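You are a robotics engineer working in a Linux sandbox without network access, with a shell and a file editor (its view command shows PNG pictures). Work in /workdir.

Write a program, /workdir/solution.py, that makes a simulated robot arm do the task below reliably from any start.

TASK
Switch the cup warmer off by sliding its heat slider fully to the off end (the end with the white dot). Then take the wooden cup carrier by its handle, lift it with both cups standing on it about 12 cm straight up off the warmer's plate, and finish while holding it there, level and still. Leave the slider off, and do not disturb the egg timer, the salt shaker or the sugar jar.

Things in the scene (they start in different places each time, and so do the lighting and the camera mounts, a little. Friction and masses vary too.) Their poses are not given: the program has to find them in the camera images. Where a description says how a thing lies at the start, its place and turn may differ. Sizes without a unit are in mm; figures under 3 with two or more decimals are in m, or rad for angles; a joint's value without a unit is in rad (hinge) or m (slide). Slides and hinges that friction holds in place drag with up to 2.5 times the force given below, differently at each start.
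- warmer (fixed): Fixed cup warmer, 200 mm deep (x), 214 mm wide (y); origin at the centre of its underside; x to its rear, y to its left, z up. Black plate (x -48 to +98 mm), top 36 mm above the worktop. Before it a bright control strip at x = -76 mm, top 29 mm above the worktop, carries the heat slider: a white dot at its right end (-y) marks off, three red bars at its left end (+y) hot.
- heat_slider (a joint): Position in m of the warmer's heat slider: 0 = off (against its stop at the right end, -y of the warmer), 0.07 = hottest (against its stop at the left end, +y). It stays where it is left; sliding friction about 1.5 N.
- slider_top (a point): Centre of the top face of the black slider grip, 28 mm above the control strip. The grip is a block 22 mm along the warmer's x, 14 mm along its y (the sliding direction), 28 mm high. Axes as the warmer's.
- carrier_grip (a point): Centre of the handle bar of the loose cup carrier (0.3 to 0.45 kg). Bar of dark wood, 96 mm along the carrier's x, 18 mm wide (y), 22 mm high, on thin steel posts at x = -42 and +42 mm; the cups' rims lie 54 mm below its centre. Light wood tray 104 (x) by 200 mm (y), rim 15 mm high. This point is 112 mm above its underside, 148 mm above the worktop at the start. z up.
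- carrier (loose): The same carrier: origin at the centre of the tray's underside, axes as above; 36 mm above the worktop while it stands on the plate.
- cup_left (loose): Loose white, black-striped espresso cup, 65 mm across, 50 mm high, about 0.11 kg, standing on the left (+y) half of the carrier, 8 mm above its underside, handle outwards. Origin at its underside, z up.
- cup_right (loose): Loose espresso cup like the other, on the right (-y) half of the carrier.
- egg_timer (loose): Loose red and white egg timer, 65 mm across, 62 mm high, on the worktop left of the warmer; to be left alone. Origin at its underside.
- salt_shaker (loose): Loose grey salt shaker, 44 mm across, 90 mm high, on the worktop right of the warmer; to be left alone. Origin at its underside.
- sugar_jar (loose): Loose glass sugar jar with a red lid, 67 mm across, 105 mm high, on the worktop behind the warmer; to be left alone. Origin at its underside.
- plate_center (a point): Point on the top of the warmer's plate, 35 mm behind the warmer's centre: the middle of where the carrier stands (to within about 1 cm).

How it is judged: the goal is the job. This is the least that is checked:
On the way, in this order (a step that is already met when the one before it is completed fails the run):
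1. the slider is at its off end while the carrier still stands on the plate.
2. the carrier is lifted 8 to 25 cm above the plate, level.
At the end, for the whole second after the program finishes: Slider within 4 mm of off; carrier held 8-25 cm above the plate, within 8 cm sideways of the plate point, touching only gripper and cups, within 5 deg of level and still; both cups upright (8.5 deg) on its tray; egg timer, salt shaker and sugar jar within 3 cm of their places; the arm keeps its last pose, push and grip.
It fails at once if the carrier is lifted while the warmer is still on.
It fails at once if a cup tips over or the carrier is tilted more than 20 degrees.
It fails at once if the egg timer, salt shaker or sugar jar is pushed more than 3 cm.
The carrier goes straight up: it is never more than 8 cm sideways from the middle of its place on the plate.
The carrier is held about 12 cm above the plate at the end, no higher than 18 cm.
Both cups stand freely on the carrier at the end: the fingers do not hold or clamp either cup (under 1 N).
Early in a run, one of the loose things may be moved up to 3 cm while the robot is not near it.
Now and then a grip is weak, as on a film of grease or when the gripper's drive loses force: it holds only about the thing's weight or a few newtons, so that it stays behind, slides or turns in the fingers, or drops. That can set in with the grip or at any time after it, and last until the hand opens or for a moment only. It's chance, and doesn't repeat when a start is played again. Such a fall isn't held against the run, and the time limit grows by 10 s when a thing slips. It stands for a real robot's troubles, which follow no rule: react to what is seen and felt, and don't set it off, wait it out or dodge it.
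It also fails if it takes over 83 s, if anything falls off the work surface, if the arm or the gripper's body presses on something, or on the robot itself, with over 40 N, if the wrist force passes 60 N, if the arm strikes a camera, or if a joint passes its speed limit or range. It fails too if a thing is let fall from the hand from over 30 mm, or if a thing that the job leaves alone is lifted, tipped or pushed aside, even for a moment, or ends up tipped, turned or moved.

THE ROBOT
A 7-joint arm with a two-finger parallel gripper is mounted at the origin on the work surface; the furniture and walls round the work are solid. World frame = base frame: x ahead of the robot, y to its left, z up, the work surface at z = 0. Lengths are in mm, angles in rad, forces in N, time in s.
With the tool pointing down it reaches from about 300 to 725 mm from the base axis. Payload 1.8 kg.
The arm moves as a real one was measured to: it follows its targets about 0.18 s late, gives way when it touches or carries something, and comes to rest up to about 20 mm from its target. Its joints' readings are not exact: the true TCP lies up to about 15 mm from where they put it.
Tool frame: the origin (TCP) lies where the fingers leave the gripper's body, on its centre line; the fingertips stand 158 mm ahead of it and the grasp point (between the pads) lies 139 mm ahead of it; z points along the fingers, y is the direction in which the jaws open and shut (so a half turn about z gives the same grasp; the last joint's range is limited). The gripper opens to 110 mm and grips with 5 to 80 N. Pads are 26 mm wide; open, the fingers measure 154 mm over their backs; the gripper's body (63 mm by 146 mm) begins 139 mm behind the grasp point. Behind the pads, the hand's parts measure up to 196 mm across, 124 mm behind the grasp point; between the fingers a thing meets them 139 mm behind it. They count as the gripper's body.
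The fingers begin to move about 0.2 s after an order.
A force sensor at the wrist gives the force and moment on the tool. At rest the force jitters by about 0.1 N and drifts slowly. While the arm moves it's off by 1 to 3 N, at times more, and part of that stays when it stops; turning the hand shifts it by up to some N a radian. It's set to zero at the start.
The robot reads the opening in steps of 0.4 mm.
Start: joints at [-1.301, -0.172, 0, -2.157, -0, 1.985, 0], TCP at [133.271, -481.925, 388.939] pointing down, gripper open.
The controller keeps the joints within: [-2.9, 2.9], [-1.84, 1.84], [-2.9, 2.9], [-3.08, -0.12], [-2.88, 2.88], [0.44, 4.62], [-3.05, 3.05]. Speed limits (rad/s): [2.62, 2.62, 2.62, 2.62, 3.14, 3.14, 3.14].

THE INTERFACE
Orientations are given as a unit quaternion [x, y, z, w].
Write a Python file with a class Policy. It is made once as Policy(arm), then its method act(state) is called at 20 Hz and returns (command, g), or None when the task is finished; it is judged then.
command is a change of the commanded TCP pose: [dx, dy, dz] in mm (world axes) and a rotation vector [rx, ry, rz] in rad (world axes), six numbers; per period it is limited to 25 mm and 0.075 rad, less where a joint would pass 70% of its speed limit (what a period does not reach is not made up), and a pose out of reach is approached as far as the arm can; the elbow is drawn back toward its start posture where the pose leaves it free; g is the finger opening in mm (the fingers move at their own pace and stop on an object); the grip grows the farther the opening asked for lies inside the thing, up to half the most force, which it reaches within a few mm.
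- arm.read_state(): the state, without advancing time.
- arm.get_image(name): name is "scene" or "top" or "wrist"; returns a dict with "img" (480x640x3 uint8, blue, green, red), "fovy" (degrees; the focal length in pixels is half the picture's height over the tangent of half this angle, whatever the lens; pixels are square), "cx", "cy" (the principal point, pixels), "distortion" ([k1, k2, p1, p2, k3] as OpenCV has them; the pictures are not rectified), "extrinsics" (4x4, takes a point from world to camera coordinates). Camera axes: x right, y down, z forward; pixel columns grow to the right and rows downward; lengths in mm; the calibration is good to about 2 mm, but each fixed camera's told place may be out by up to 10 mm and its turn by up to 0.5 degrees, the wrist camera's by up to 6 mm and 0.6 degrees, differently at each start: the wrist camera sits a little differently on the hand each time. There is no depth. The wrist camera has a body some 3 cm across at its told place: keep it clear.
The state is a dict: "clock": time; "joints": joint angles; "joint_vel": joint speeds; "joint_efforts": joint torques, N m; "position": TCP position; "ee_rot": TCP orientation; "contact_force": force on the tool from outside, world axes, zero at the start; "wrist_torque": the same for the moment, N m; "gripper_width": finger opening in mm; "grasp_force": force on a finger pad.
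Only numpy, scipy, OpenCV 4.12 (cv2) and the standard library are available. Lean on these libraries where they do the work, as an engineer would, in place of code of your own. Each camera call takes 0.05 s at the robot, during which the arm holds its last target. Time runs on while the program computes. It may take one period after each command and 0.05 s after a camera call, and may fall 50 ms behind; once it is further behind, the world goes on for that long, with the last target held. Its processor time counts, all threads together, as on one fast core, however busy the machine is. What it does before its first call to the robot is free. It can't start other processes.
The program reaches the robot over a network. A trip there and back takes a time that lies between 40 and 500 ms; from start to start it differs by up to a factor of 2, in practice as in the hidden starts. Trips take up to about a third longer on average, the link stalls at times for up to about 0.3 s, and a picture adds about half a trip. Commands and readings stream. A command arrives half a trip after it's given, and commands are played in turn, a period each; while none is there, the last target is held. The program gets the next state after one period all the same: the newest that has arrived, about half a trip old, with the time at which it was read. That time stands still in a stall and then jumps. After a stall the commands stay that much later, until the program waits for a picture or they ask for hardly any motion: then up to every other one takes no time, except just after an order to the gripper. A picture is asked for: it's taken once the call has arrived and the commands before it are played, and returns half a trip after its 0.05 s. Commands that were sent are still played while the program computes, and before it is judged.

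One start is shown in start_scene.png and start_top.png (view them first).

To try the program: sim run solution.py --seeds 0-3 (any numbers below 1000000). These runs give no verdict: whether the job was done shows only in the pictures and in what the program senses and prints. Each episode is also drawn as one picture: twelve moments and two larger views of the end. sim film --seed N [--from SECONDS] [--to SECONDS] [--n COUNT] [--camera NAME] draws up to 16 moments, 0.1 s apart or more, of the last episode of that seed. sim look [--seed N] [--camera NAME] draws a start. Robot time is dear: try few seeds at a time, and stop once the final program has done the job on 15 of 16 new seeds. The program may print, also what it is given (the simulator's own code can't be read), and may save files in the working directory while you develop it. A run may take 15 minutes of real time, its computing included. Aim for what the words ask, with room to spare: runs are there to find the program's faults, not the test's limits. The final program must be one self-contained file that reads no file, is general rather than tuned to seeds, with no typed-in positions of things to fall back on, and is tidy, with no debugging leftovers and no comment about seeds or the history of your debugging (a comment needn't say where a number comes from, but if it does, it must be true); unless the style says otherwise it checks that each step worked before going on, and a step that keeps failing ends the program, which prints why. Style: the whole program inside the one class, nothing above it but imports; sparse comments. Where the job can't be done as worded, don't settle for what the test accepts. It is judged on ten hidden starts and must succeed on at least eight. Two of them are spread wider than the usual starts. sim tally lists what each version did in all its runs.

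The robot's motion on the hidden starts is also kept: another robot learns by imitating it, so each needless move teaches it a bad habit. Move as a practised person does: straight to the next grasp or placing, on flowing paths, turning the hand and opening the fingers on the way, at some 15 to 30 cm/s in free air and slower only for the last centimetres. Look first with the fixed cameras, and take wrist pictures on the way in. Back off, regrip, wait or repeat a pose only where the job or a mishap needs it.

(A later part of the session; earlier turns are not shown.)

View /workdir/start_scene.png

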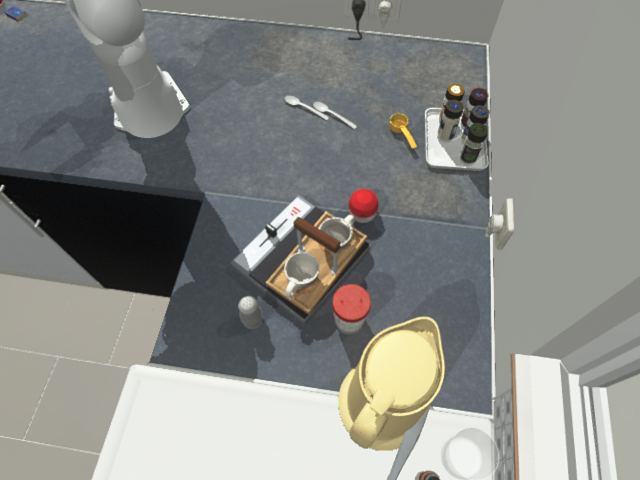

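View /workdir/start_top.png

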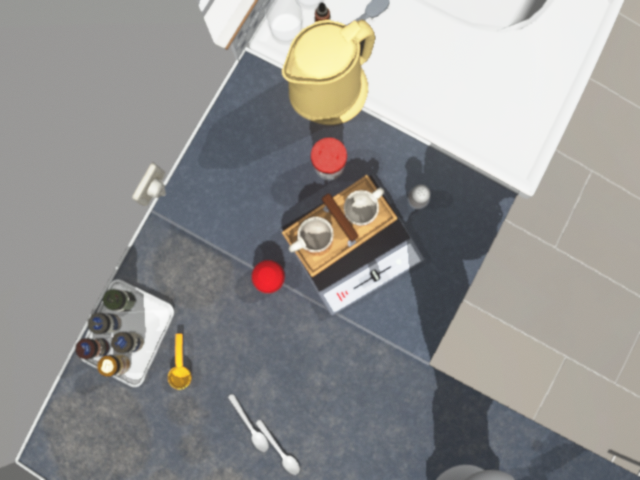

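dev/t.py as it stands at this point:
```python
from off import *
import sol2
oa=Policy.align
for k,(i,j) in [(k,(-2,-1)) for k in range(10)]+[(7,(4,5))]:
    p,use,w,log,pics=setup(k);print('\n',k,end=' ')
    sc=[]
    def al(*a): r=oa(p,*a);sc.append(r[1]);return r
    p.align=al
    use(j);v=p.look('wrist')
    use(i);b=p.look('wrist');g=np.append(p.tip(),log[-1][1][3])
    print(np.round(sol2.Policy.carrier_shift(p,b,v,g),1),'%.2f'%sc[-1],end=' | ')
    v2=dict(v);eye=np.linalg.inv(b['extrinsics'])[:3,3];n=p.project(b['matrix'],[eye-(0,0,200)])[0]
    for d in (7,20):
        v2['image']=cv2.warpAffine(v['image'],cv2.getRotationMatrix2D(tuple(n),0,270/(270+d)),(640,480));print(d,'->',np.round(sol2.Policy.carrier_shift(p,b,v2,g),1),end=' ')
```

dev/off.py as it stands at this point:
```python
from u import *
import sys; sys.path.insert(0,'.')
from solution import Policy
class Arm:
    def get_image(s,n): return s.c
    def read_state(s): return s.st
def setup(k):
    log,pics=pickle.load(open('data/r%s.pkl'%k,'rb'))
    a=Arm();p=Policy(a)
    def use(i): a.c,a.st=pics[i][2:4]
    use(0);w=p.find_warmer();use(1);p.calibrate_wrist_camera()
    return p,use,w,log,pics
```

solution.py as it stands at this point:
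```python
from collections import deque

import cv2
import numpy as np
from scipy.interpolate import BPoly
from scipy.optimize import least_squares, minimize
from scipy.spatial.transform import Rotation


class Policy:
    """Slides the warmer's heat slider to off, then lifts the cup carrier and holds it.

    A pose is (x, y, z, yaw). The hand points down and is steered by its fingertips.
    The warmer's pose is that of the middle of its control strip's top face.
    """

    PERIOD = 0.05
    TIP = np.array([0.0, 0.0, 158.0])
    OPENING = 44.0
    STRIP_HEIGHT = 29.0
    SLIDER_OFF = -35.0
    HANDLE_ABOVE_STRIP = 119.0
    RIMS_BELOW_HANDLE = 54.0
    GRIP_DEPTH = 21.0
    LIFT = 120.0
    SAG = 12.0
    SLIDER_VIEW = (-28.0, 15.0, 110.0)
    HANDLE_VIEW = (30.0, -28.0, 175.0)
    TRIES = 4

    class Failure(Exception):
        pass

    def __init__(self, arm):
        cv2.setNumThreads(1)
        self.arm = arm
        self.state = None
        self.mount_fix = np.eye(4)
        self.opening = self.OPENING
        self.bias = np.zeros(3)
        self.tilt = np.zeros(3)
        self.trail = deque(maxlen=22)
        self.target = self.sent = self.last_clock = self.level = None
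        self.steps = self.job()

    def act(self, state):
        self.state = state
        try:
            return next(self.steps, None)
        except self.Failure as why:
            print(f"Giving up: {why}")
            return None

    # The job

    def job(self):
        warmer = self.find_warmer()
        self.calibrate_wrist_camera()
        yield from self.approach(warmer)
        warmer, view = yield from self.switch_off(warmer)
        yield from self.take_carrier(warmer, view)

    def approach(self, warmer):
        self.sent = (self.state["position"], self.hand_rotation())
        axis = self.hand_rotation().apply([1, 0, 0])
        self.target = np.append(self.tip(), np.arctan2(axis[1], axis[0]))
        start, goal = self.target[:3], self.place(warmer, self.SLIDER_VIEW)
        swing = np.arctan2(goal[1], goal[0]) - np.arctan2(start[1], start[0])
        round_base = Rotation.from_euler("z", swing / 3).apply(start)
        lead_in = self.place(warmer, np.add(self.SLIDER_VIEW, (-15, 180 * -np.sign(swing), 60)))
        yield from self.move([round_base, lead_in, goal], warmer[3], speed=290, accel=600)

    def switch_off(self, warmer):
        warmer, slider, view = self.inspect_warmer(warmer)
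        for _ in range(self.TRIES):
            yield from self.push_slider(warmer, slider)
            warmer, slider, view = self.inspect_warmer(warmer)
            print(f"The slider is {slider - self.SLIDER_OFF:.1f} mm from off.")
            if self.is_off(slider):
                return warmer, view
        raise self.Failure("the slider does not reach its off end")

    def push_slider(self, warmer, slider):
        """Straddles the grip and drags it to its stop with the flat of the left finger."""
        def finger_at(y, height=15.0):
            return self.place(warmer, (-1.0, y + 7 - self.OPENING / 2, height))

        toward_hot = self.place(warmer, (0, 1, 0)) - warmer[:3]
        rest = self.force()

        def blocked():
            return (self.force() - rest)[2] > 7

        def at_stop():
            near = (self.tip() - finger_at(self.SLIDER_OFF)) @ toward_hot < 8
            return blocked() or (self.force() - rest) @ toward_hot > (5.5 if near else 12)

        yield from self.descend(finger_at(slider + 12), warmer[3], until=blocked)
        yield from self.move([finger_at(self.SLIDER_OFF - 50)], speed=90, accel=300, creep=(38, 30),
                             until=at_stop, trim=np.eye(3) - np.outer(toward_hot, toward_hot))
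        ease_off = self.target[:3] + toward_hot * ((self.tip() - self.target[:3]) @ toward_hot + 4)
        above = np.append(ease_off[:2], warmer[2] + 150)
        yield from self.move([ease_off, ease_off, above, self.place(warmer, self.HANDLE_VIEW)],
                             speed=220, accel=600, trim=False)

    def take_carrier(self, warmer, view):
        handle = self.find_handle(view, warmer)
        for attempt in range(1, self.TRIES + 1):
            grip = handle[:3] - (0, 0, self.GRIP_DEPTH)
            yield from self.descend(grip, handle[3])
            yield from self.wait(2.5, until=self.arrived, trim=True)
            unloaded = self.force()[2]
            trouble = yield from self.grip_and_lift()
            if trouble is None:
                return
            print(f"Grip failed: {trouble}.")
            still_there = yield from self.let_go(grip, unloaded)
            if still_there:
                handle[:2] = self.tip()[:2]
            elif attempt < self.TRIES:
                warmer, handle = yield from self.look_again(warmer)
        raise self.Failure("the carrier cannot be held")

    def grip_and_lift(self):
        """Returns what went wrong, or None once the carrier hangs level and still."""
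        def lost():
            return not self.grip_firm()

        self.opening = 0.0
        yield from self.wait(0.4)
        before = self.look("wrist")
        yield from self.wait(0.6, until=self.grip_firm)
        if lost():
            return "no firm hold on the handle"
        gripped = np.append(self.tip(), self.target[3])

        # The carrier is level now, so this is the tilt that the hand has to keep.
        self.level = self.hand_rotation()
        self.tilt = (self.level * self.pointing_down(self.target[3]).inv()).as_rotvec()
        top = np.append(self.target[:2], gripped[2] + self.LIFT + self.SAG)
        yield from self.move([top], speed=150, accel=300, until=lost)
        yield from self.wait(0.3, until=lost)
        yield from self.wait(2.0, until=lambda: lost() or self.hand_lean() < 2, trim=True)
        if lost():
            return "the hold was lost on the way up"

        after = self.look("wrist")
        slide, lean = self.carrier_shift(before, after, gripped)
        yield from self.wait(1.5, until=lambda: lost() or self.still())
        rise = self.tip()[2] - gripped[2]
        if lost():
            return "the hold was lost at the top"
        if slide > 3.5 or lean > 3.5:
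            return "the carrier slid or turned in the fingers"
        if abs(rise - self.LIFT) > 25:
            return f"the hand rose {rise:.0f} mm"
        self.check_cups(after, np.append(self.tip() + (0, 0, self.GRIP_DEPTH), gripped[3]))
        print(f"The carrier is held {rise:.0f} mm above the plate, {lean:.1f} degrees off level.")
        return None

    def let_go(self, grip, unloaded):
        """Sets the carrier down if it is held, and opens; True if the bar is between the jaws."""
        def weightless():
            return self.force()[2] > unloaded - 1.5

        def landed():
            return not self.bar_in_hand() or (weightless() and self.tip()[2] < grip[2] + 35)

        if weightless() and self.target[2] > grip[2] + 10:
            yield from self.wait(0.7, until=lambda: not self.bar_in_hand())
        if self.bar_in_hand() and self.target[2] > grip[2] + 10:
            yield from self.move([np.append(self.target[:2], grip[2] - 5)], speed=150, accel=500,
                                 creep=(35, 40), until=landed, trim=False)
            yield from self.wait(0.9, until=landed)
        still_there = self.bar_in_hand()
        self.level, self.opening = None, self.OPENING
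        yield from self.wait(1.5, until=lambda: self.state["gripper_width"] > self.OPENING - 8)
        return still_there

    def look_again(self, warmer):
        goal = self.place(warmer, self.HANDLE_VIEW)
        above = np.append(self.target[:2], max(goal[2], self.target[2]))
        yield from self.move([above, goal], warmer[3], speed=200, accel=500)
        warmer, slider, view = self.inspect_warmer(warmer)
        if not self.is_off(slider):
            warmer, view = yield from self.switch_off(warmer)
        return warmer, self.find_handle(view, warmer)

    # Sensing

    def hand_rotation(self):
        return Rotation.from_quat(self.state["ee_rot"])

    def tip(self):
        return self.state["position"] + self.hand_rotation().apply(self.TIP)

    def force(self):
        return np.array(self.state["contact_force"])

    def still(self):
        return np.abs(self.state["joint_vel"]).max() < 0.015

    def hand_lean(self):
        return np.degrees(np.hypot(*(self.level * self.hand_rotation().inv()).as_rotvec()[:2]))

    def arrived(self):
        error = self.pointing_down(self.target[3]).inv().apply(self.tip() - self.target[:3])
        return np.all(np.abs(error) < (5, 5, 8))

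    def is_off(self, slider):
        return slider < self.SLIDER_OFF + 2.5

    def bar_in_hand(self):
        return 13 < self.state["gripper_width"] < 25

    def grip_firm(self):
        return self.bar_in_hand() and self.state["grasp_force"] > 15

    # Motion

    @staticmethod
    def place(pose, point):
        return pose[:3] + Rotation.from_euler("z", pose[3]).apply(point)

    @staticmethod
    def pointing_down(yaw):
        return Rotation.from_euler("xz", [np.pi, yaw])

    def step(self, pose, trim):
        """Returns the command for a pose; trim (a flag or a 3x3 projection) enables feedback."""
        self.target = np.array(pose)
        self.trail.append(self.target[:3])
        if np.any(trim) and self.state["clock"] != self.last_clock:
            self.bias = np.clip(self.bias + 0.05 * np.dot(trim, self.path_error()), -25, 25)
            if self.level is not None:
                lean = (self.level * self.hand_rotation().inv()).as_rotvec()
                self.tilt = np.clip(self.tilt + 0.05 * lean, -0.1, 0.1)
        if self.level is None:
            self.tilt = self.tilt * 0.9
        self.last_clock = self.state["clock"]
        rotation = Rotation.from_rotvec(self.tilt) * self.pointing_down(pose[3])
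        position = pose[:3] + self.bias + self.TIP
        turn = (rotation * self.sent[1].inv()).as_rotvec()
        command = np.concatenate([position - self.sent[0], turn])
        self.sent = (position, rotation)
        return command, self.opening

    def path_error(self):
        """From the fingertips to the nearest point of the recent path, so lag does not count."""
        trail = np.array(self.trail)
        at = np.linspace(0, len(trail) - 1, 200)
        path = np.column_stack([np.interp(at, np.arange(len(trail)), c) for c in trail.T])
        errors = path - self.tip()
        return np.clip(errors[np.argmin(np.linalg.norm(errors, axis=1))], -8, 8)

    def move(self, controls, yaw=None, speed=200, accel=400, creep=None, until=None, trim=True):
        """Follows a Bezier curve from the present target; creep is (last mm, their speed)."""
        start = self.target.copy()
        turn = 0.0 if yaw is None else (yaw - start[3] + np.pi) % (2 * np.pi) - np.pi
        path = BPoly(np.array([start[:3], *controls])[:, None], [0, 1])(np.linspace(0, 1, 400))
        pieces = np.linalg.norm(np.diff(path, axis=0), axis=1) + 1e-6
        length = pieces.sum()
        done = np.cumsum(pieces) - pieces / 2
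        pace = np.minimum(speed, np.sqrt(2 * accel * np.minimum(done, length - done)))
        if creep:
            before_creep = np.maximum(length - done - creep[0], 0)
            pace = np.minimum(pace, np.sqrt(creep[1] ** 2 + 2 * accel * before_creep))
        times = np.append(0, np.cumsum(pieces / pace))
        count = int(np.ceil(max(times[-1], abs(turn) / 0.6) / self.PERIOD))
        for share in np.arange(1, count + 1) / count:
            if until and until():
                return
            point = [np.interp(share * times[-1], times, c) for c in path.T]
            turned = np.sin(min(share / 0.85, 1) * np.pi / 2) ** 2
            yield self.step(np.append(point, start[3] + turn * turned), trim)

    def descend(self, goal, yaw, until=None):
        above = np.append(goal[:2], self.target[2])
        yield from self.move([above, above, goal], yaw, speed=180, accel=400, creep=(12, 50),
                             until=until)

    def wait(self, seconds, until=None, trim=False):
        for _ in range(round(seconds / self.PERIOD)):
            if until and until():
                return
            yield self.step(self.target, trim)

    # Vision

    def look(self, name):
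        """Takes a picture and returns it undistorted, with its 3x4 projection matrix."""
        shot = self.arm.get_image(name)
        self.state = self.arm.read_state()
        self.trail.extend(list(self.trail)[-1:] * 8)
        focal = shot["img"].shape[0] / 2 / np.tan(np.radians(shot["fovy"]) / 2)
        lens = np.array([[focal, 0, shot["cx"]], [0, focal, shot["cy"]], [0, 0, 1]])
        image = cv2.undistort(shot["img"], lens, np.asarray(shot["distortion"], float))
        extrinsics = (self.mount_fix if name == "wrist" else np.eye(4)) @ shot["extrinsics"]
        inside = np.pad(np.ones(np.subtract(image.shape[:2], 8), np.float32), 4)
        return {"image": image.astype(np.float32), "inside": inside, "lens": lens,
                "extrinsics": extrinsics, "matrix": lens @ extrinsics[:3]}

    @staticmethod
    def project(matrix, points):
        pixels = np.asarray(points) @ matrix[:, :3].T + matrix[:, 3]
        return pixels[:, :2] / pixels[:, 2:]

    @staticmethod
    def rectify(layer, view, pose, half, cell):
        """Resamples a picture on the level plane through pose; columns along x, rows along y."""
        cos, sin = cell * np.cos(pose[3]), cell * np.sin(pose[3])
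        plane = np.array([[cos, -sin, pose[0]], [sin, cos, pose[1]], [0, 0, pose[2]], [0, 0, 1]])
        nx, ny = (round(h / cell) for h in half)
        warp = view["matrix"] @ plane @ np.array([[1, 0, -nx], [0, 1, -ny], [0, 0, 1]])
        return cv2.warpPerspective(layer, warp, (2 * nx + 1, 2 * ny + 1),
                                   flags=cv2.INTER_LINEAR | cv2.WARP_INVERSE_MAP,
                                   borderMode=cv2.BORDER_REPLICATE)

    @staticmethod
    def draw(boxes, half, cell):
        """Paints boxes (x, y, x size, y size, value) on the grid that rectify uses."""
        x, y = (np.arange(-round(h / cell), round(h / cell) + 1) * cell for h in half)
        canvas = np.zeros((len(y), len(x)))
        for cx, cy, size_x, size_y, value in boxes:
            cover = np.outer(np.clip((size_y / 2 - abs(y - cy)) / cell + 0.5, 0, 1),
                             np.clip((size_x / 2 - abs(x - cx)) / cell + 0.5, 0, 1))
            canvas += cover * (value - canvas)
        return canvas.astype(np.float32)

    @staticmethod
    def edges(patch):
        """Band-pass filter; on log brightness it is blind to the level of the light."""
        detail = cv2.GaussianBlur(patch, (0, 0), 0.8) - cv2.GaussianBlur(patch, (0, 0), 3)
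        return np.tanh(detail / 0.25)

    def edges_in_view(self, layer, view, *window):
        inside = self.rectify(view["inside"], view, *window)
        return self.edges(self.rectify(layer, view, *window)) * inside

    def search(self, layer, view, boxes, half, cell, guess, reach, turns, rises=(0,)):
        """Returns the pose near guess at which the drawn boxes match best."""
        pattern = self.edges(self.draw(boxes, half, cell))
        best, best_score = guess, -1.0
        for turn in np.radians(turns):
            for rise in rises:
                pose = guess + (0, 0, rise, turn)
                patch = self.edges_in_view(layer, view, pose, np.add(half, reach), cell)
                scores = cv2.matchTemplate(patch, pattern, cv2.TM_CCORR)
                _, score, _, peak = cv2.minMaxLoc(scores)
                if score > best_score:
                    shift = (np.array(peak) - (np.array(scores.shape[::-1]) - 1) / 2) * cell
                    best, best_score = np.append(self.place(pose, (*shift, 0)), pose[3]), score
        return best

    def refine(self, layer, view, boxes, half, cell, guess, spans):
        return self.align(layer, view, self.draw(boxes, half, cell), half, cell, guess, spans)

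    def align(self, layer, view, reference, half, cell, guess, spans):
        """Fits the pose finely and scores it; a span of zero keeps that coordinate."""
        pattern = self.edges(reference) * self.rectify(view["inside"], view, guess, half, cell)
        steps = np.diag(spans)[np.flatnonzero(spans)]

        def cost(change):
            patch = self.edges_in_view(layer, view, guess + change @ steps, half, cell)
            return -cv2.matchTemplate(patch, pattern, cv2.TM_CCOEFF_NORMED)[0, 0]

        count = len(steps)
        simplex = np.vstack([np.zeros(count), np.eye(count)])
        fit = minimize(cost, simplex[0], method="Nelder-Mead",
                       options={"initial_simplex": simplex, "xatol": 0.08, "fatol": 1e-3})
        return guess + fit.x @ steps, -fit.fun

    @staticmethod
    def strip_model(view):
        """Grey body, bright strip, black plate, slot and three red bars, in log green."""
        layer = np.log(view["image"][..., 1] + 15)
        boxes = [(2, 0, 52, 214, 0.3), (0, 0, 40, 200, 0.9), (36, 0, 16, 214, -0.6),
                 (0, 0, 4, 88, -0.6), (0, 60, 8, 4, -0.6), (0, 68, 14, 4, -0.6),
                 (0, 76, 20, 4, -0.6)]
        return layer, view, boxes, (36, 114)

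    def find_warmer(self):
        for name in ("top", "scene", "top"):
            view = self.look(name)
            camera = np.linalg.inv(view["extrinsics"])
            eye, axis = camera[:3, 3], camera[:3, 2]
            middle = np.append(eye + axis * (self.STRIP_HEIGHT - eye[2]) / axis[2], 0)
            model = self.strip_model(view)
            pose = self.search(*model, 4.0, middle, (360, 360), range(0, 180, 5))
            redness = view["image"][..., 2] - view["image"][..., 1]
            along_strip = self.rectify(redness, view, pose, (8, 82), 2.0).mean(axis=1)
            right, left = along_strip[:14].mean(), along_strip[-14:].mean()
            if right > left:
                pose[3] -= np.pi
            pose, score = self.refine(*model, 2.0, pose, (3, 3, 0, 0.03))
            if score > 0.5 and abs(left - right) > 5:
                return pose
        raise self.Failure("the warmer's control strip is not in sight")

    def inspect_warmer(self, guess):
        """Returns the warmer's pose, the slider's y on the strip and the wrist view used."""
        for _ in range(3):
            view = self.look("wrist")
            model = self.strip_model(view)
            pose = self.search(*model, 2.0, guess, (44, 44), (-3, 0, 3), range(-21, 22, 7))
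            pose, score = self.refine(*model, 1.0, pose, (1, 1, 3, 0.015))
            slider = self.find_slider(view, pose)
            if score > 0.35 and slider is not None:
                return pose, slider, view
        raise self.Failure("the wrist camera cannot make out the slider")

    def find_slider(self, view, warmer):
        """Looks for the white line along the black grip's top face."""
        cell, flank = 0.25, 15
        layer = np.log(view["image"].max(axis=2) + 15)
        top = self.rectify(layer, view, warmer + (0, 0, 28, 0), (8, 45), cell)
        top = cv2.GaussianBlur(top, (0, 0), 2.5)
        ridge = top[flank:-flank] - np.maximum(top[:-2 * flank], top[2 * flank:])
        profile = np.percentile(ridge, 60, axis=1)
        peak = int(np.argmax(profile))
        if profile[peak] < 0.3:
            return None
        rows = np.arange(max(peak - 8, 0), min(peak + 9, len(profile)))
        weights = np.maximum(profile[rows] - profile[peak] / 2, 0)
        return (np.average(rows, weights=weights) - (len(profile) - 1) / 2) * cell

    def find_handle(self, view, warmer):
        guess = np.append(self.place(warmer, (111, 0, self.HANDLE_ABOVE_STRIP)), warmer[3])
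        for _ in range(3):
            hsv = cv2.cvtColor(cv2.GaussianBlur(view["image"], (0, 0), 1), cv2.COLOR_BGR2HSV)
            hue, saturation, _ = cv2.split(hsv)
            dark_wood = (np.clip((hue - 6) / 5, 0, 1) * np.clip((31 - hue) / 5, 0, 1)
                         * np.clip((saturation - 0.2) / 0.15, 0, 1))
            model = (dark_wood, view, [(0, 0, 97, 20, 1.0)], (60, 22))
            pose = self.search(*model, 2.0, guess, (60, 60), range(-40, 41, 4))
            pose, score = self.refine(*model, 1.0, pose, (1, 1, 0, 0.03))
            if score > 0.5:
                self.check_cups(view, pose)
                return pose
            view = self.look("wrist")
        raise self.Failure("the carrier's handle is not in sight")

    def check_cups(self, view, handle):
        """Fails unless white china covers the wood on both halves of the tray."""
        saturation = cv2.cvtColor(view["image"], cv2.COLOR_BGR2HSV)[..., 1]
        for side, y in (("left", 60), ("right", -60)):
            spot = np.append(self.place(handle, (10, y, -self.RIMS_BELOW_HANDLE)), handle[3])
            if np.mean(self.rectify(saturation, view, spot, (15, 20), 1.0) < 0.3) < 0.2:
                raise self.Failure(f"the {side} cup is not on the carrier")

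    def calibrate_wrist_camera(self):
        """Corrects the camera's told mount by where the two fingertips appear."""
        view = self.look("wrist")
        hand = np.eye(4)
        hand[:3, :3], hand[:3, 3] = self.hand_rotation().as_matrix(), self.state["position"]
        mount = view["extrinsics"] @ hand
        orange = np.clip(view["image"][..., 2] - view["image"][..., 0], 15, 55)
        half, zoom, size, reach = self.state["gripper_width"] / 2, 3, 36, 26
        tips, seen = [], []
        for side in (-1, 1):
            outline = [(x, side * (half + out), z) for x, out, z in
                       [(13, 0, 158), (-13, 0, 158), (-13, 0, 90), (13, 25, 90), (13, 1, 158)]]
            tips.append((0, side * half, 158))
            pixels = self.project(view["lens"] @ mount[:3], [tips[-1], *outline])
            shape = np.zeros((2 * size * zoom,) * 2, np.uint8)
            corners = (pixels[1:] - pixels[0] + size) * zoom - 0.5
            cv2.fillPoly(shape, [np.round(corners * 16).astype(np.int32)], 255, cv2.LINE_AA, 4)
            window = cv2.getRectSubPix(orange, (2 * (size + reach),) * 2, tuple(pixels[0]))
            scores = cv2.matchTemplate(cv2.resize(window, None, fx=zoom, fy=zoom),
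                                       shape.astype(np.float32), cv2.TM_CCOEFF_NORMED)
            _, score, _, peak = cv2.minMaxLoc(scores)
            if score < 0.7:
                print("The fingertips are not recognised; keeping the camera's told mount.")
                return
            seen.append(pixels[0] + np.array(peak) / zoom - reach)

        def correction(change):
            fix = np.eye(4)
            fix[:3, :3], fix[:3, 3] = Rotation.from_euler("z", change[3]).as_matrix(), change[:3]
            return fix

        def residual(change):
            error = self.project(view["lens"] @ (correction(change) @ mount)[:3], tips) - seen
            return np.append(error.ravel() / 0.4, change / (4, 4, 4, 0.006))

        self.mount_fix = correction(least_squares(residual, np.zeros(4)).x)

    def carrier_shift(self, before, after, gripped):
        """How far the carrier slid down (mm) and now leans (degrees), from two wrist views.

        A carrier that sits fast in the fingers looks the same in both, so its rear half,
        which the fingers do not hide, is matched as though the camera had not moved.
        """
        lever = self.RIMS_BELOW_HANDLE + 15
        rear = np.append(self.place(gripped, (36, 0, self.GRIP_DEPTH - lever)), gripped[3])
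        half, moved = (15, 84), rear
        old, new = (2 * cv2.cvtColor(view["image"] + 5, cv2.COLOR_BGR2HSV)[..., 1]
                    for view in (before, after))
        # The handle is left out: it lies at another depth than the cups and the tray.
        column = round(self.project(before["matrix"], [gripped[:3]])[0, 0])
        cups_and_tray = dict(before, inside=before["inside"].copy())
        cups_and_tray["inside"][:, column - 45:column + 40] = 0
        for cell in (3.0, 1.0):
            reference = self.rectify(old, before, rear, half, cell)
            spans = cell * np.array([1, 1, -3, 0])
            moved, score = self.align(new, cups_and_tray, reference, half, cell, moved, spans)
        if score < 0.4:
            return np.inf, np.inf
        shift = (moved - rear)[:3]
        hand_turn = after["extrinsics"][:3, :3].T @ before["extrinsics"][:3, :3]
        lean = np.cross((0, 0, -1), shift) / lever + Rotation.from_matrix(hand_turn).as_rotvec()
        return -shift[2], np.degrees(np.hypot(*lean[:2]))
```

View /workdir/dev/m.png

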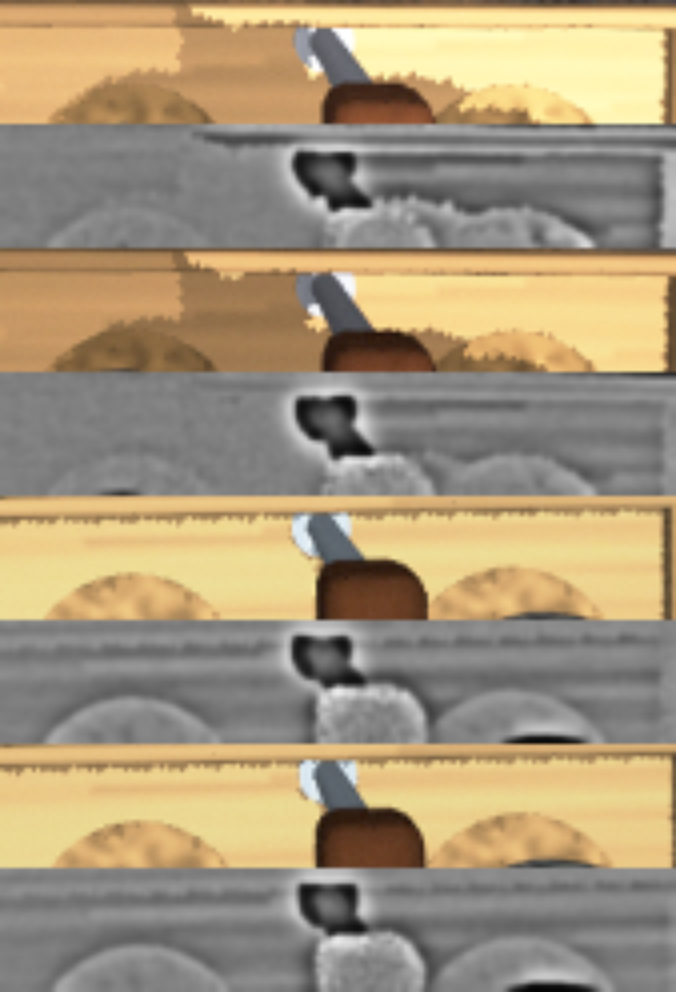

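```bash
cd /workdir; sed -i 's/(36, 0, self.GRIP_DEPTH - lever)/(18, 0, self.GRIP_DEPTH - lever)/; s/half, moved = (15, 84), rear/half, moved = (21, 90), rear/; s/lever = self.RIMS_BELOW_HANDLE + 15/lever = self.RIMS_BELOW_HANDLE + 10/' solution.py; cp solution.py dev/sol2.py; python3 dev/t.py
cat > dev/t3.py <<'E'
from off import *
for k in range(10):
    p,use,w,log,pics=setup(k);S=[]
    oa=Policy.align
    def al(*a): r=oa(p,*a);S.append(round(float(r[1]),2));return r
    p.align=al
    use(2);w,s,v=p.inspect_warmer(w);use(3);w,s2,v=p.inspect_warmer(w);print(k,round(s,1),round(s2,1),p.find_handle(v,w),S)
E
echo; python3 dev/t3.py
```

```text

 0 [1.7 0.4] 0.95 | 7 -> [9.  0.4] 20 -> [22.2  0.5] 
 1 [-1.8  0.8] 0.93 | 7 -> [5.4 0.8] 20 -> [18.9  0.9] 
 2 [2.  0.4] 0.92 | 7 -> [8.9 0.4] 20 -> [22.6  0.4] 
 3 [-0.1  0.9] 0.95 | 7 -> [6.9 0.9] 20 -> [19.8  0.9] 
 4 [3.  0.2] 0.91 | 7 -> [10.2  0.2] 20 -> [24.   0.2] 
 5 [-0.2  0.3] 0.99 | 7 -> [6.9 0.4] 20 -> [20.1  0.4] 
 6 [0.1 1.9] 0.79 | 7 -> [7.3 1.9] 20 -> [20.4  1.1] 
 7 [-0.5  0.6] 0.93 | 7 -> [6.6 0.6] 20 -> [20.   0.6] 
 8 [-0.3  0.7] 0.92 | 7 -> [6.7 0.7] 20 -> [19.8  0.7] 
 9 [0.7 0.8] 0.88 | 7 -> [8.1 0.8] 20 -> [21.5  0.8] 
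 7 [20.2  3.1] 0.92 | 7 -> [28.   3.1] 20 -> [42.4  3.1] 
0 23.7 -35.4 [585.505 299.634 140.599   0.216] [0.8, 0.69, 0.81]
1 2.4 -35.3 [456.209 297.316 139.352   0.594] [0.81, 0.71, 0.8]
2 10.3 -35.2 [609.272 268.071 139.341   0.083] [0.81, 0.67, 0.82]
3 -3.1 -35.6 [482.154 261.346 138.929   0.326] [0.73, 0.68, 0.81]
4 0.3 -34.9 [558.9   230.368 140.055   0.058] [0.8, 0.67, 0.81]
5 31.6 -35.2 [577.041 188.644 138.684   0.144] [0.8, 0.66, 0.83]
6 21.8 -5.8 [502.247 323.239 138.304   0.349] [0.79, 0.67, 0.82]
7 21.6 -35.0 [515.237 195.473 139.085   0.494] [0.8, 0.68, 0.78]
8 11.6 -35.0 [582.047 316.551 139.668   0.401] [0.8, 0.68, 0.83]
9 7.6 -35.4 [495.822 269.488 138.209   0.655] [0.8, 0.64, 0.8]
```

```bash
cd /workdir; cat > dev/t.py <<'E'
from off import *
src=open('solution.py').read()
old='''        column = round(self.project(before["matrix"], [gripped[:3]])[0, 0])
'''
new='''        column, row = self.project(before["matrix"], [self.place(gripped, (15, 0, 0))])[0].astype(int)
'''
a=src.replace(old,new).replace('''column + 40] = 0
''','''column + 40] = 0
        cups_and_tray["inside"][row:] = 0
''')
V={'sat':a,'blue':a.replace('2 * cv2.cvtColor(view["image"] + 5, cv2.COLOR_BGR2HSV)[..., 1]','np.log(view["image"][...,0]+15)')}
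V['sat2']=a.replace('(18, 0, self','(24, 0, self').replace('(21, 90)','(21, 99)')
V['blue2']=V['blue'].replace('(18, 0, self','(24, 0, self').replace('(21, 90)','(21, 99)')
F={}
for n,s in V.items(): d={};exec(s,d);F[n]=d['Policy'].carrier_shift
oa=Policy.align
for k,(i,j) in [(k,(-2,-1)) for k in range(10)]+[(7,(4,5))]:
    p,use,w,log,pics=setup(k);print('\n',k,end=' ')
    sc=[]
    def al(*a): r=oa(p,*a);sc.append(r[1]);return r
    p.align=al
    use(j);v=p.look('wrist')
    use(i);b=p.look('wrist');g=np.append(p.tip(),log[-1][1][3])
    for n,f in F.items(): print(n,np.round(f(p,b,v,g),1),'%.2f'%sc[-1],end=' | ')
E
python3 dev/t.py
```

```text

 0 sat [1.8 0.4] 0.95 | blue [0.1 0.5] 0.95 | sat2 [3.7 0. ] 0.84 | blue2 [0.2 0.5] 0.83 | 
 1 sat [-1.6  0.9] 0.93 | blue [1.  0.7] 0.90 | sat2 [-0.7  1.2] 0.90 | blue2 [1.5 1. ] 0.84 | 
 2 sat [1.9 0.4] 0.92 | blue [0.1 0.4] 0.91 | sat2 [2.3 0.4] 0.82 | blue2 [-0.3  0.5] 0.82 | 
 3 sat [-0.2  0.9] 0.95 | blue [0.3 1. ] 0.94 | sat2 [-0.  1.] 0.94 | blue2 [0.3 1. ] 0.93 | 
 4 sat [3.  0.2] 0.91 | blue [0.3 0.5] 0.92 | sat2 [3.6 0.2] 0.83 | blue2 [0.2 0.5] 0.88 | 
 5 sat [-0.1  0.4] 0.99 | blue [-0.2  0.4] 0.97 | sat2 [-0.1  0.3] 0.94 | blue2 [-0.   0.4] 0.91 | 
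 6 sat [-0.   1.9] 0.77 | blue [-0.2  0.4] 0.91 | sat2 [0.4 4.7] 0.64 | blue2 [0.  0.5] 0.78 | 
 7 sat [-0.3  0.6] 0.92 | blue [-0.4  0.6] 0.97 | sat2 [0.  0.7] 0.92 | blue2 [-0.2  0.6] 0.93 | 
 8 sat [-0.6  0.7] 0.92 | blue [-0.3  0.9] 0.91 | sat2 [0.3 0.9] 0.84 | blue2 [-0.2  1. ] 0.85 | 
 9 sat [3.9 0.7] 0.87 | blue [-0.9  1.1] 0.93 | sat2 [-0.   1.1] 0.85 | blue2 [-0.5  1.2] 0.90 | 
 7 sat [20.3  3.1] 0.92 | blue [20.3  3. ] 0.91 | sat2 [20.6  3.2] 0.92 | blue2 [20.5  3.1] 0.90 |
```

```bash
cd /workdir; python3 - <<'E'
s=open('solution.py').read()
i=s.index('        old, new = (2 *');j=s.index('        for cell in (3.0')
s=s[:i]+'''        old, new = (np.log(view["image"][..., 0] + 15) for view in (before, after))
        fingertips = self.project(before["matrix"], [self.place(gripped, (15, 0, 0))])
        column, row = fingertips[0].astype(int)
        cups_and_tray = dict(before, inside=before["inside"].copy())
        cups_and_tray["inside"][:, column - 45:column + 40] = 0
        cups_and_tray["inside"][row:] = 0
'''+s[j:]
s=s.replace('''looks the same in both, so its rear half,
        which the fingers do not hide, is matched as though the camera had not moved.''','''looks the same in both, so its rear half is
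        matched as though the camera had not moved, leaving out the fingers and the handle.''')
s=s.replace("from collections import deque\n","from collections import deque\n")
open('solution.py','w').write(s)
E
awk 'length>100' solution.py; sim run solution.py --seeds 200-207 | grep -v -e printed: -e drawn
```

```text
seed 200: ran (15.05 s, 0.35 s of it while the program computed)
  peaks (forces smoothed over 0.04 s; joint_speed as a share of its limit): {'wrist_N': 9.97, 'joint_speed': 0.21}
    The slider is -0.2 mm from off.
    The carrier is held 117 mm above the plate, 1.0 degrees off level.
seed 201: ran (17.27 s, 0.35 s of it while the program computed)
  peaks (forces smoothed over 0.04 s; joint_speed as a share of its limit): {'wrist_N': 12.78, 'joint_speed': 0.21}
    The slider is 0.4 mm from off.
    The carrier is held 119 mm above the plate, 1.0 degrees off level.
seed 202: ran (15.23 s, 0.33 s of it while the program computed)
  peaks (forces smoothed over 0.04 s; joint_speed as a share of its limit): {'wrist_N': 9.87, 'joint_speed': 0.23}
    The slider is -0.2 mm from off.
    The carrier is held 115 mm above the plate, 0.7 degrees off level.
seed 203: ran (15.76 s, 0.34 s of it while the program computed)
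  peaks (forces smoothed over 0.04 s; joint_speed as a share of its limit): {'wrist_N': 9.13, 'joint_speed': 0.22}
    The slider is -0.1 mm from off.
    The carrier is held 115 mm above the plate, 0.5 degrees off level.
seed 204: ran (17.91 s, 0.28 s of it while the program computed)
  peaks (forces smoothed over 0.04 s; joint_speed as a share of its limit): {'wrist_N': 10.53, 'joint_speed': 0.24}
    The slider is -0.3 mm from off.
    The carrier is held 116 mm above the plate, 0.3 degrees off level.
seed 205: ran (15.72 s, 0.33 s of it while the program computed)
  peaks (forces smoothed over 0.04 s; joint_speed as a share of its limit): {'wrist_N': 8.73, 'joint_speed': 0.22}
    The slider is 0.4 mm from off.
    The carrier is held 119 mm above the plate, 0.5 degrees off level.
seed 206: ran (16.97 s, 0.27 s of it while the program computed)
  peaks (forces smoothed over 0.04 s; joint_speed as a share of its limit): {'wrist_N': 13.68, 'joint_speed': 0.23}
    The slider is 0.3 mm from off.
    The carrier is held 116 mm above the plate, 0.8 degrees off level.
seed 207: ran (22.6 s, 0.45 s of it while the program computed)
  peaks (forces smoothed over 0.04 s; joint_speed as a share of its limit): {'wrist_N': 11.05, 'joint_speed': 0.36}
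    The slider is -0.0 mm from off.
    Grip failed: the hold was lost on the way up.
    The carrier is held 118 mm above the plate, 0.1 degrees off level.
8 run
```

```bash
cd /workdir; sim run solution.py --seeds 208-215 | grep -v -e printed: -e drawn; sim film --seed 207 --from 12 --to 17.5 --n 16 --camera scene
python3 - <<'E'
import cv2,glob,numpy as np
ims=[]
for s in range(200,216):
    im=cv2.imread(glob.glob('/workdir/pics/film_*_%d.png'%s)[0])
    t=np.hstack([im[:225,:300],im[450:675,900:],cv2.resize(im[675:,:600],(300,225),interpolation=cv2.INTER_AREA)])
    cv2.putText(t,str(s),(5,215),0,.8,(0,255,0),2);ims.append(t)
cv2.imwrite('/workdir/dev/m.png',np.vstack([np.hstack(ims[i:i+2]) for i in range(0,16,2)]))
E
```

View /workdir/dev/m.png

```text
seed 208: ran (16.88 s, 0.3 s of it while the program computed)
  peaks (forces smoothed over 0.04 s; joint_speed as a share of its limit): {'wrist_N': 11.65, 'joint_speed': 0.22}
    The slider is 0.0 mm from off.
    The carrier is held 115 mm above the plate, 0.4 degrees off level.
seed 209: ran (16.99 s, 0.3 s of it while the program computed)
  peaks (forces smoothed over 0.04 s; joint_speed as a share of its limit): {'wrist_N': 9.51, 'joint_speed': 0.28}
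    The slider is -0.3 mm from off.
    The carrier is held 117 mm above the plate, 0.2 degrees off level.
seed 210: ran (16.3 s, 0.26 s of it while the program computed)
  peaks (forces smoothed over 0.04 s; joint_speed as a share of its limit): {'wrist_N': 13.34, 'joint_speed': 0.21}
    The slider is -0.1 mm from off.
    The carrier is held 119 mm above the plate, 1.3 degrees off level.
seed 211: ran (17.07 s, 0.32 s of it while the program computed)
  peaks (forces smoothed over 0.04 s; joint_speed as a share of its limit): {'wrist_N': 11.81, 'joint_speed': 0.21}
    The slider is 0.5 mm from off.
    The carrier is held 115 mm above the plate, 0.8 degrees off level.
seed 212: ran (16.89 s, 0.3 s of it while the program computed)
  peaks (forces smoothed over 0.04 s; joint_speed as a share of its limit): {'wrist_N': 12.75, 'joint_speed': 0.2}
    The slider is 0.1 mm from off.
    The carrier is held 116 mm above the plate, 1.1 degrees off level.
seed 213: ran (16.51 s, 0.36 s of it while the program computed)
  peaks (forces smoothed over 0.04 s; joint_speed as a share of its limit): {'wrist_N': 10.29, 'joint_speed': 0.22}
    The slider is -0.2 mm from off.
    The carrier is held 117 mm above the plate, 0.4 degrees off level.
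seed 214: ran (15.38 s, 0.09 s of it while the program computed)
  peaks (forces smoothed over 0.04 s; joint_speed as a share of its limit): {'wrist_N': 11.61, 'joint_speed': 0.24}
    The slider is -0.0 mm from off.
    The carrier is held 114 mm above the plate, 0.7 degrees off level.
seed 215: ran (15.67 s, 0.38 s of it while the program computed)
  peaks (forces smoothed over 0.04 s; joint_speed as a share of its limit): {'wrist_N': 13.04, 'joint_speed': 0.21}
    The slider is -0.2 mm from off.
    The carrier is held 117 mm above the plate, 1.3 degrees off level.
8 run
picture: /workdir/pics/part_2_207.png
```

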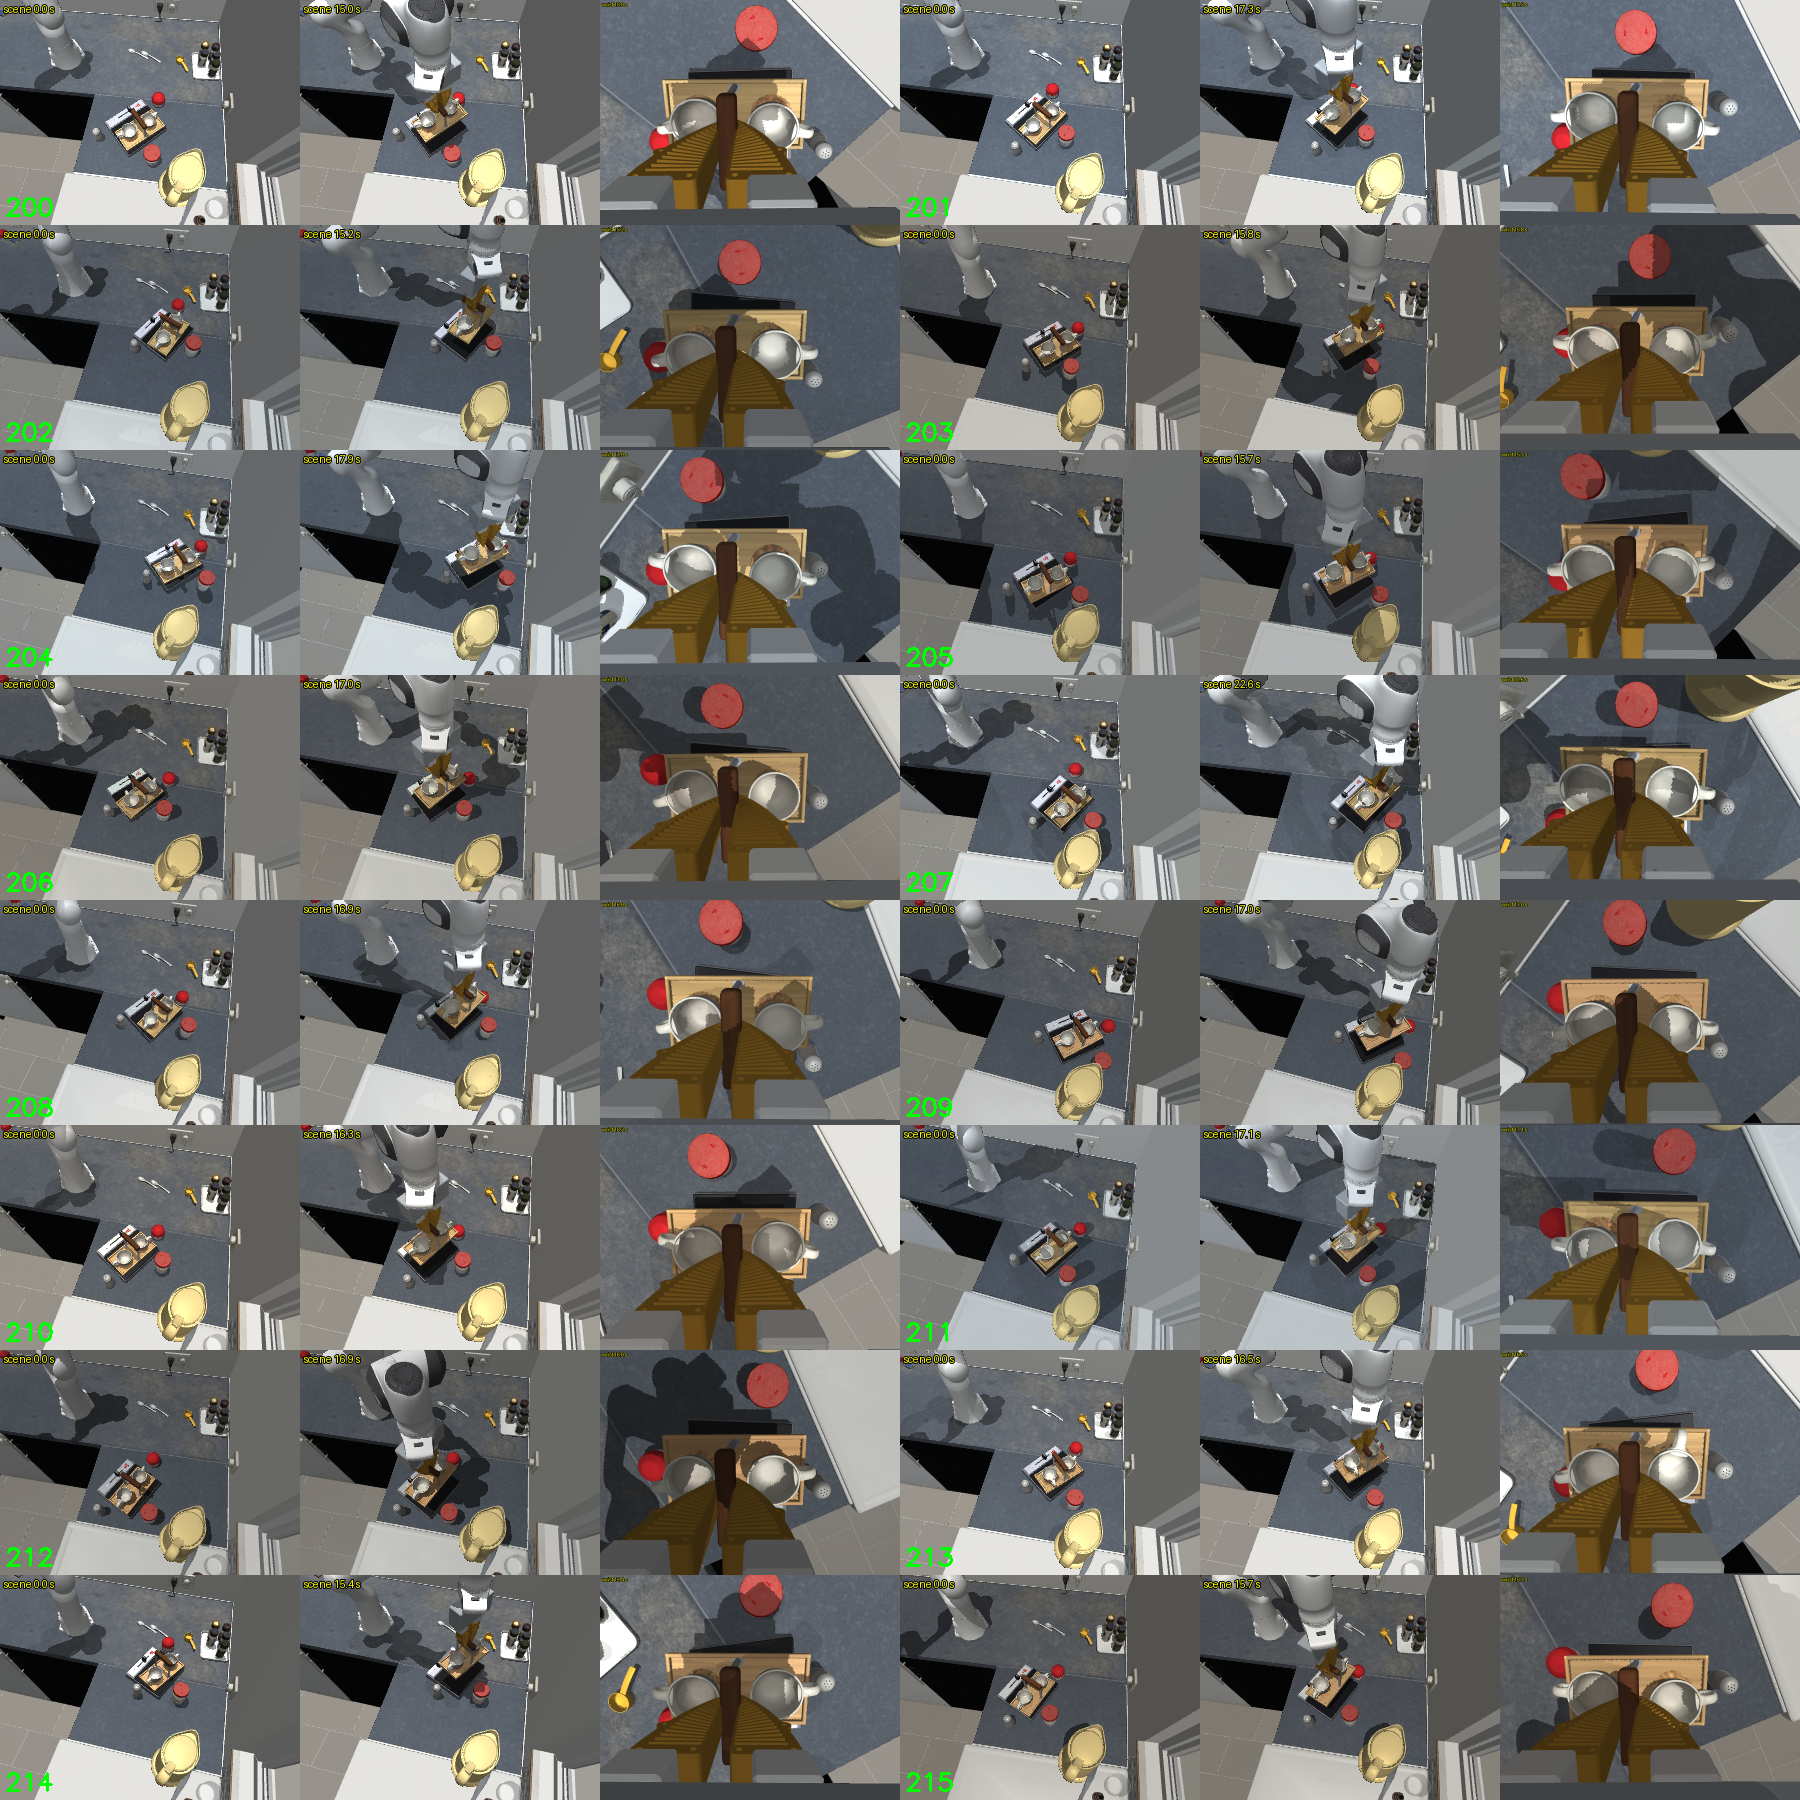

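View /workdir/pics/part_2_207.png

```bash
cd /workdir; sim tally; sim film --seed 207 --from 12.4 --to 16 --n 16 --camera wrist; grep -n -i -e seed -e debug -e 'open(' solution.py; wc -l solution.py
```

View /workdir/pics/part_3_207.png

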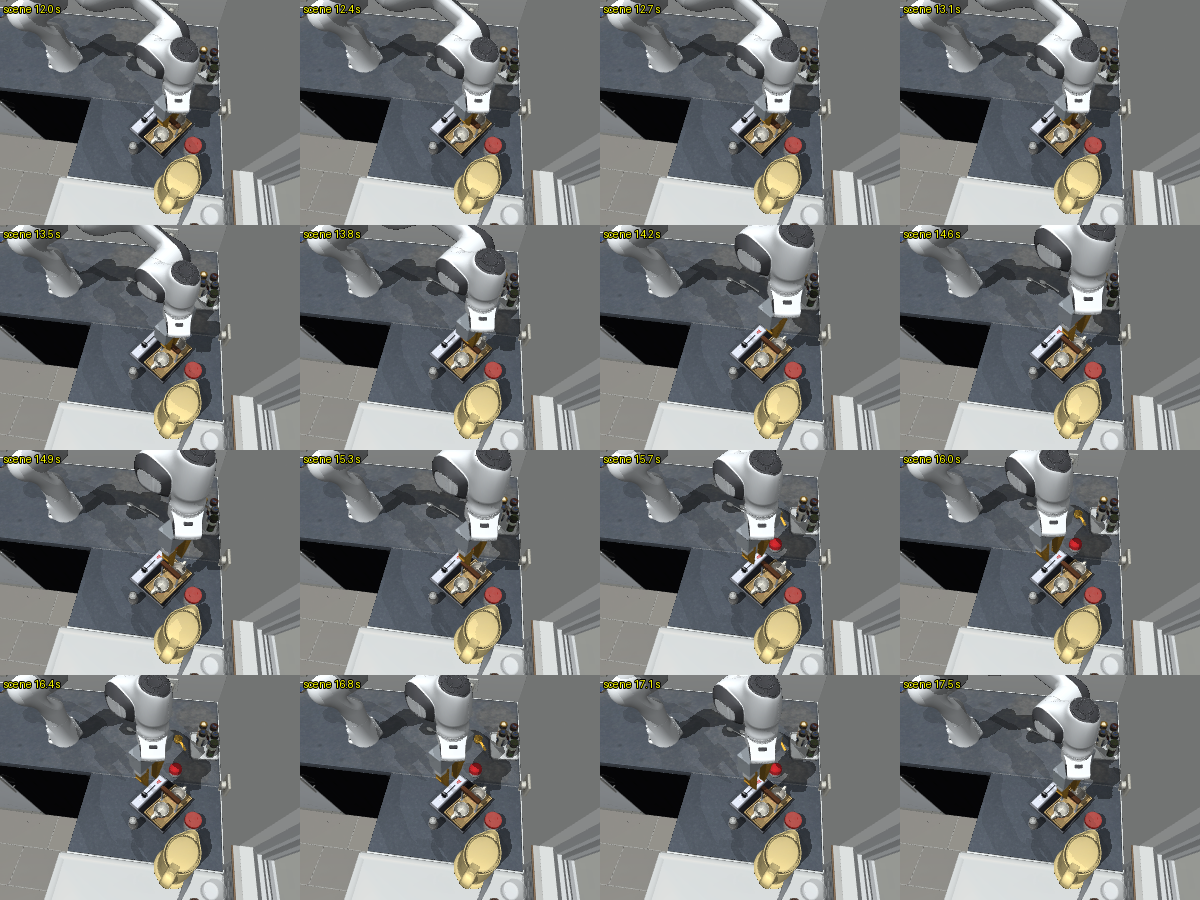

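```text
version 1, dev/probe0.py: 1 runs, on seeds 0; peak wrist force 0 N, highest fall 0 mm, largest shift of a thing to be left alone 1 mm
version 2, dev/probe0.py: 11 runs, on seeds 1-11; peak wrist force 0 N, highest fall 0 mm, largest shift of a thing to be left alone 2 mm
version 3, dev/probe1.py: 1 runs, on seeds 0; peak wrist force 2 N, highest fall 0 mm, largest shift of a thing to be left alone 1 mm
version 4, dev/logged.py: 1 runs, on seeds 0; peak wrist force 9 N, highest fall 0 mm, largest shift of a thing to be left alone 1 mm
version 5, dev/logged.py: 4 runs, on seeds 1-4; peak wrist force 13 N, highest fall 0 mm, largest shift of a thing to be left alone 1 mm
version 6, dev/faultA.py: 1 runs, on seeds 5; peak wrist force 6 N, highest fall 2 mm, largest shift of a thing to be left alone 1 mm
version 7, dev/faultB.py: 1 runs, on seeds 7; peak wrist force 10 N, highest fall 65 mm, largest shift of a thing to be left alone 1 mm
version 8, dev/faultC.py: 1 runs, on seeds 8; peak wrist force 12 N, highest fall 2 mm, largest shift of a thing to be left alone 1 mm
version 9, solution.py: 8 runs, on seeds 100-107; peak wrist force 13 N, highest fall 2 mm, largest shift of a thing to be left alone 1 mm
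version 10, dev/logged.py: 2 runs, on seeds 105,107; peak wrist force 13 N, highest fall 0 mm, largest shift of a thing to be left alone 1 mm
version 11, solution.py as it stands: 16 runs, on seeds 200-215; peak wrist force 14 N, highest fall 0 mm, largest shift of a thing to be left alone 1 mm
picture: /workdir/pics/part_3_207.png
512 solution.py
```

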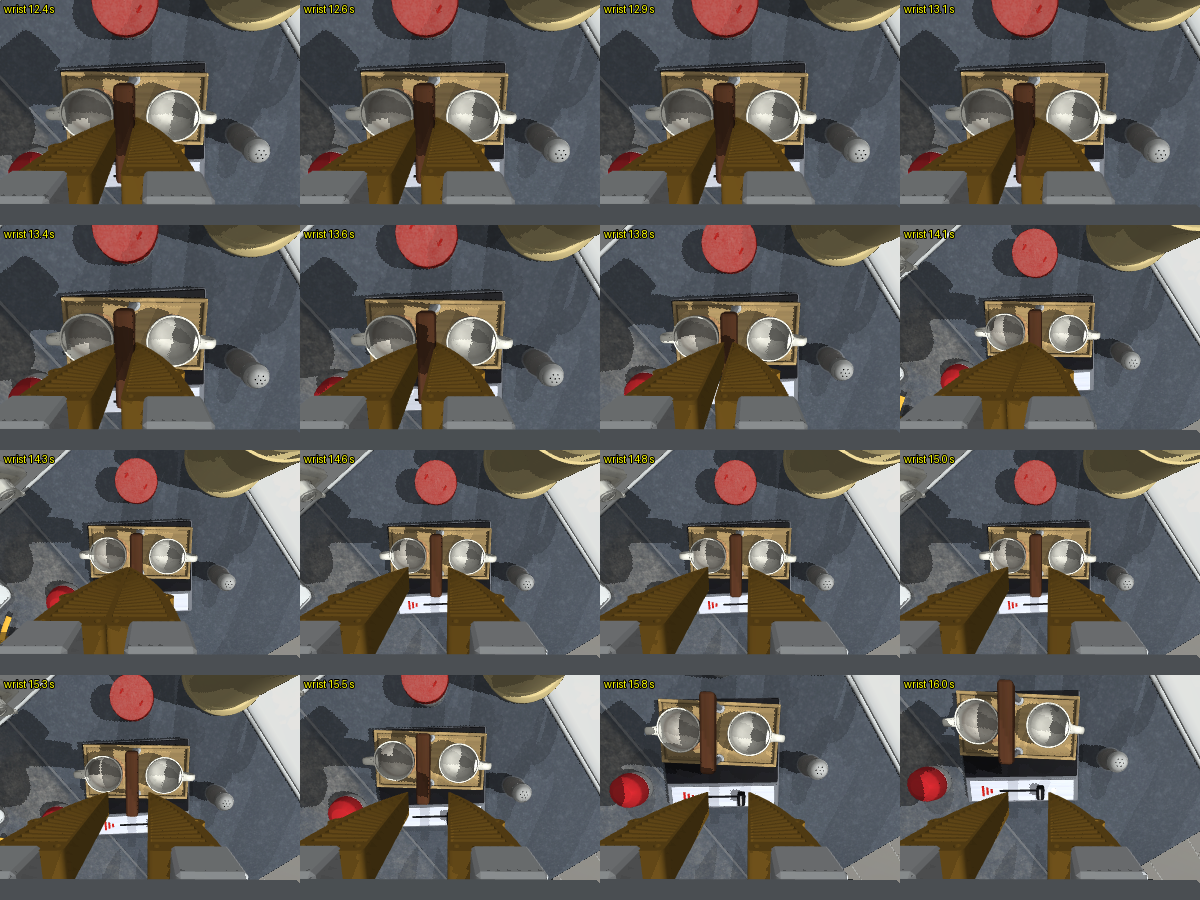

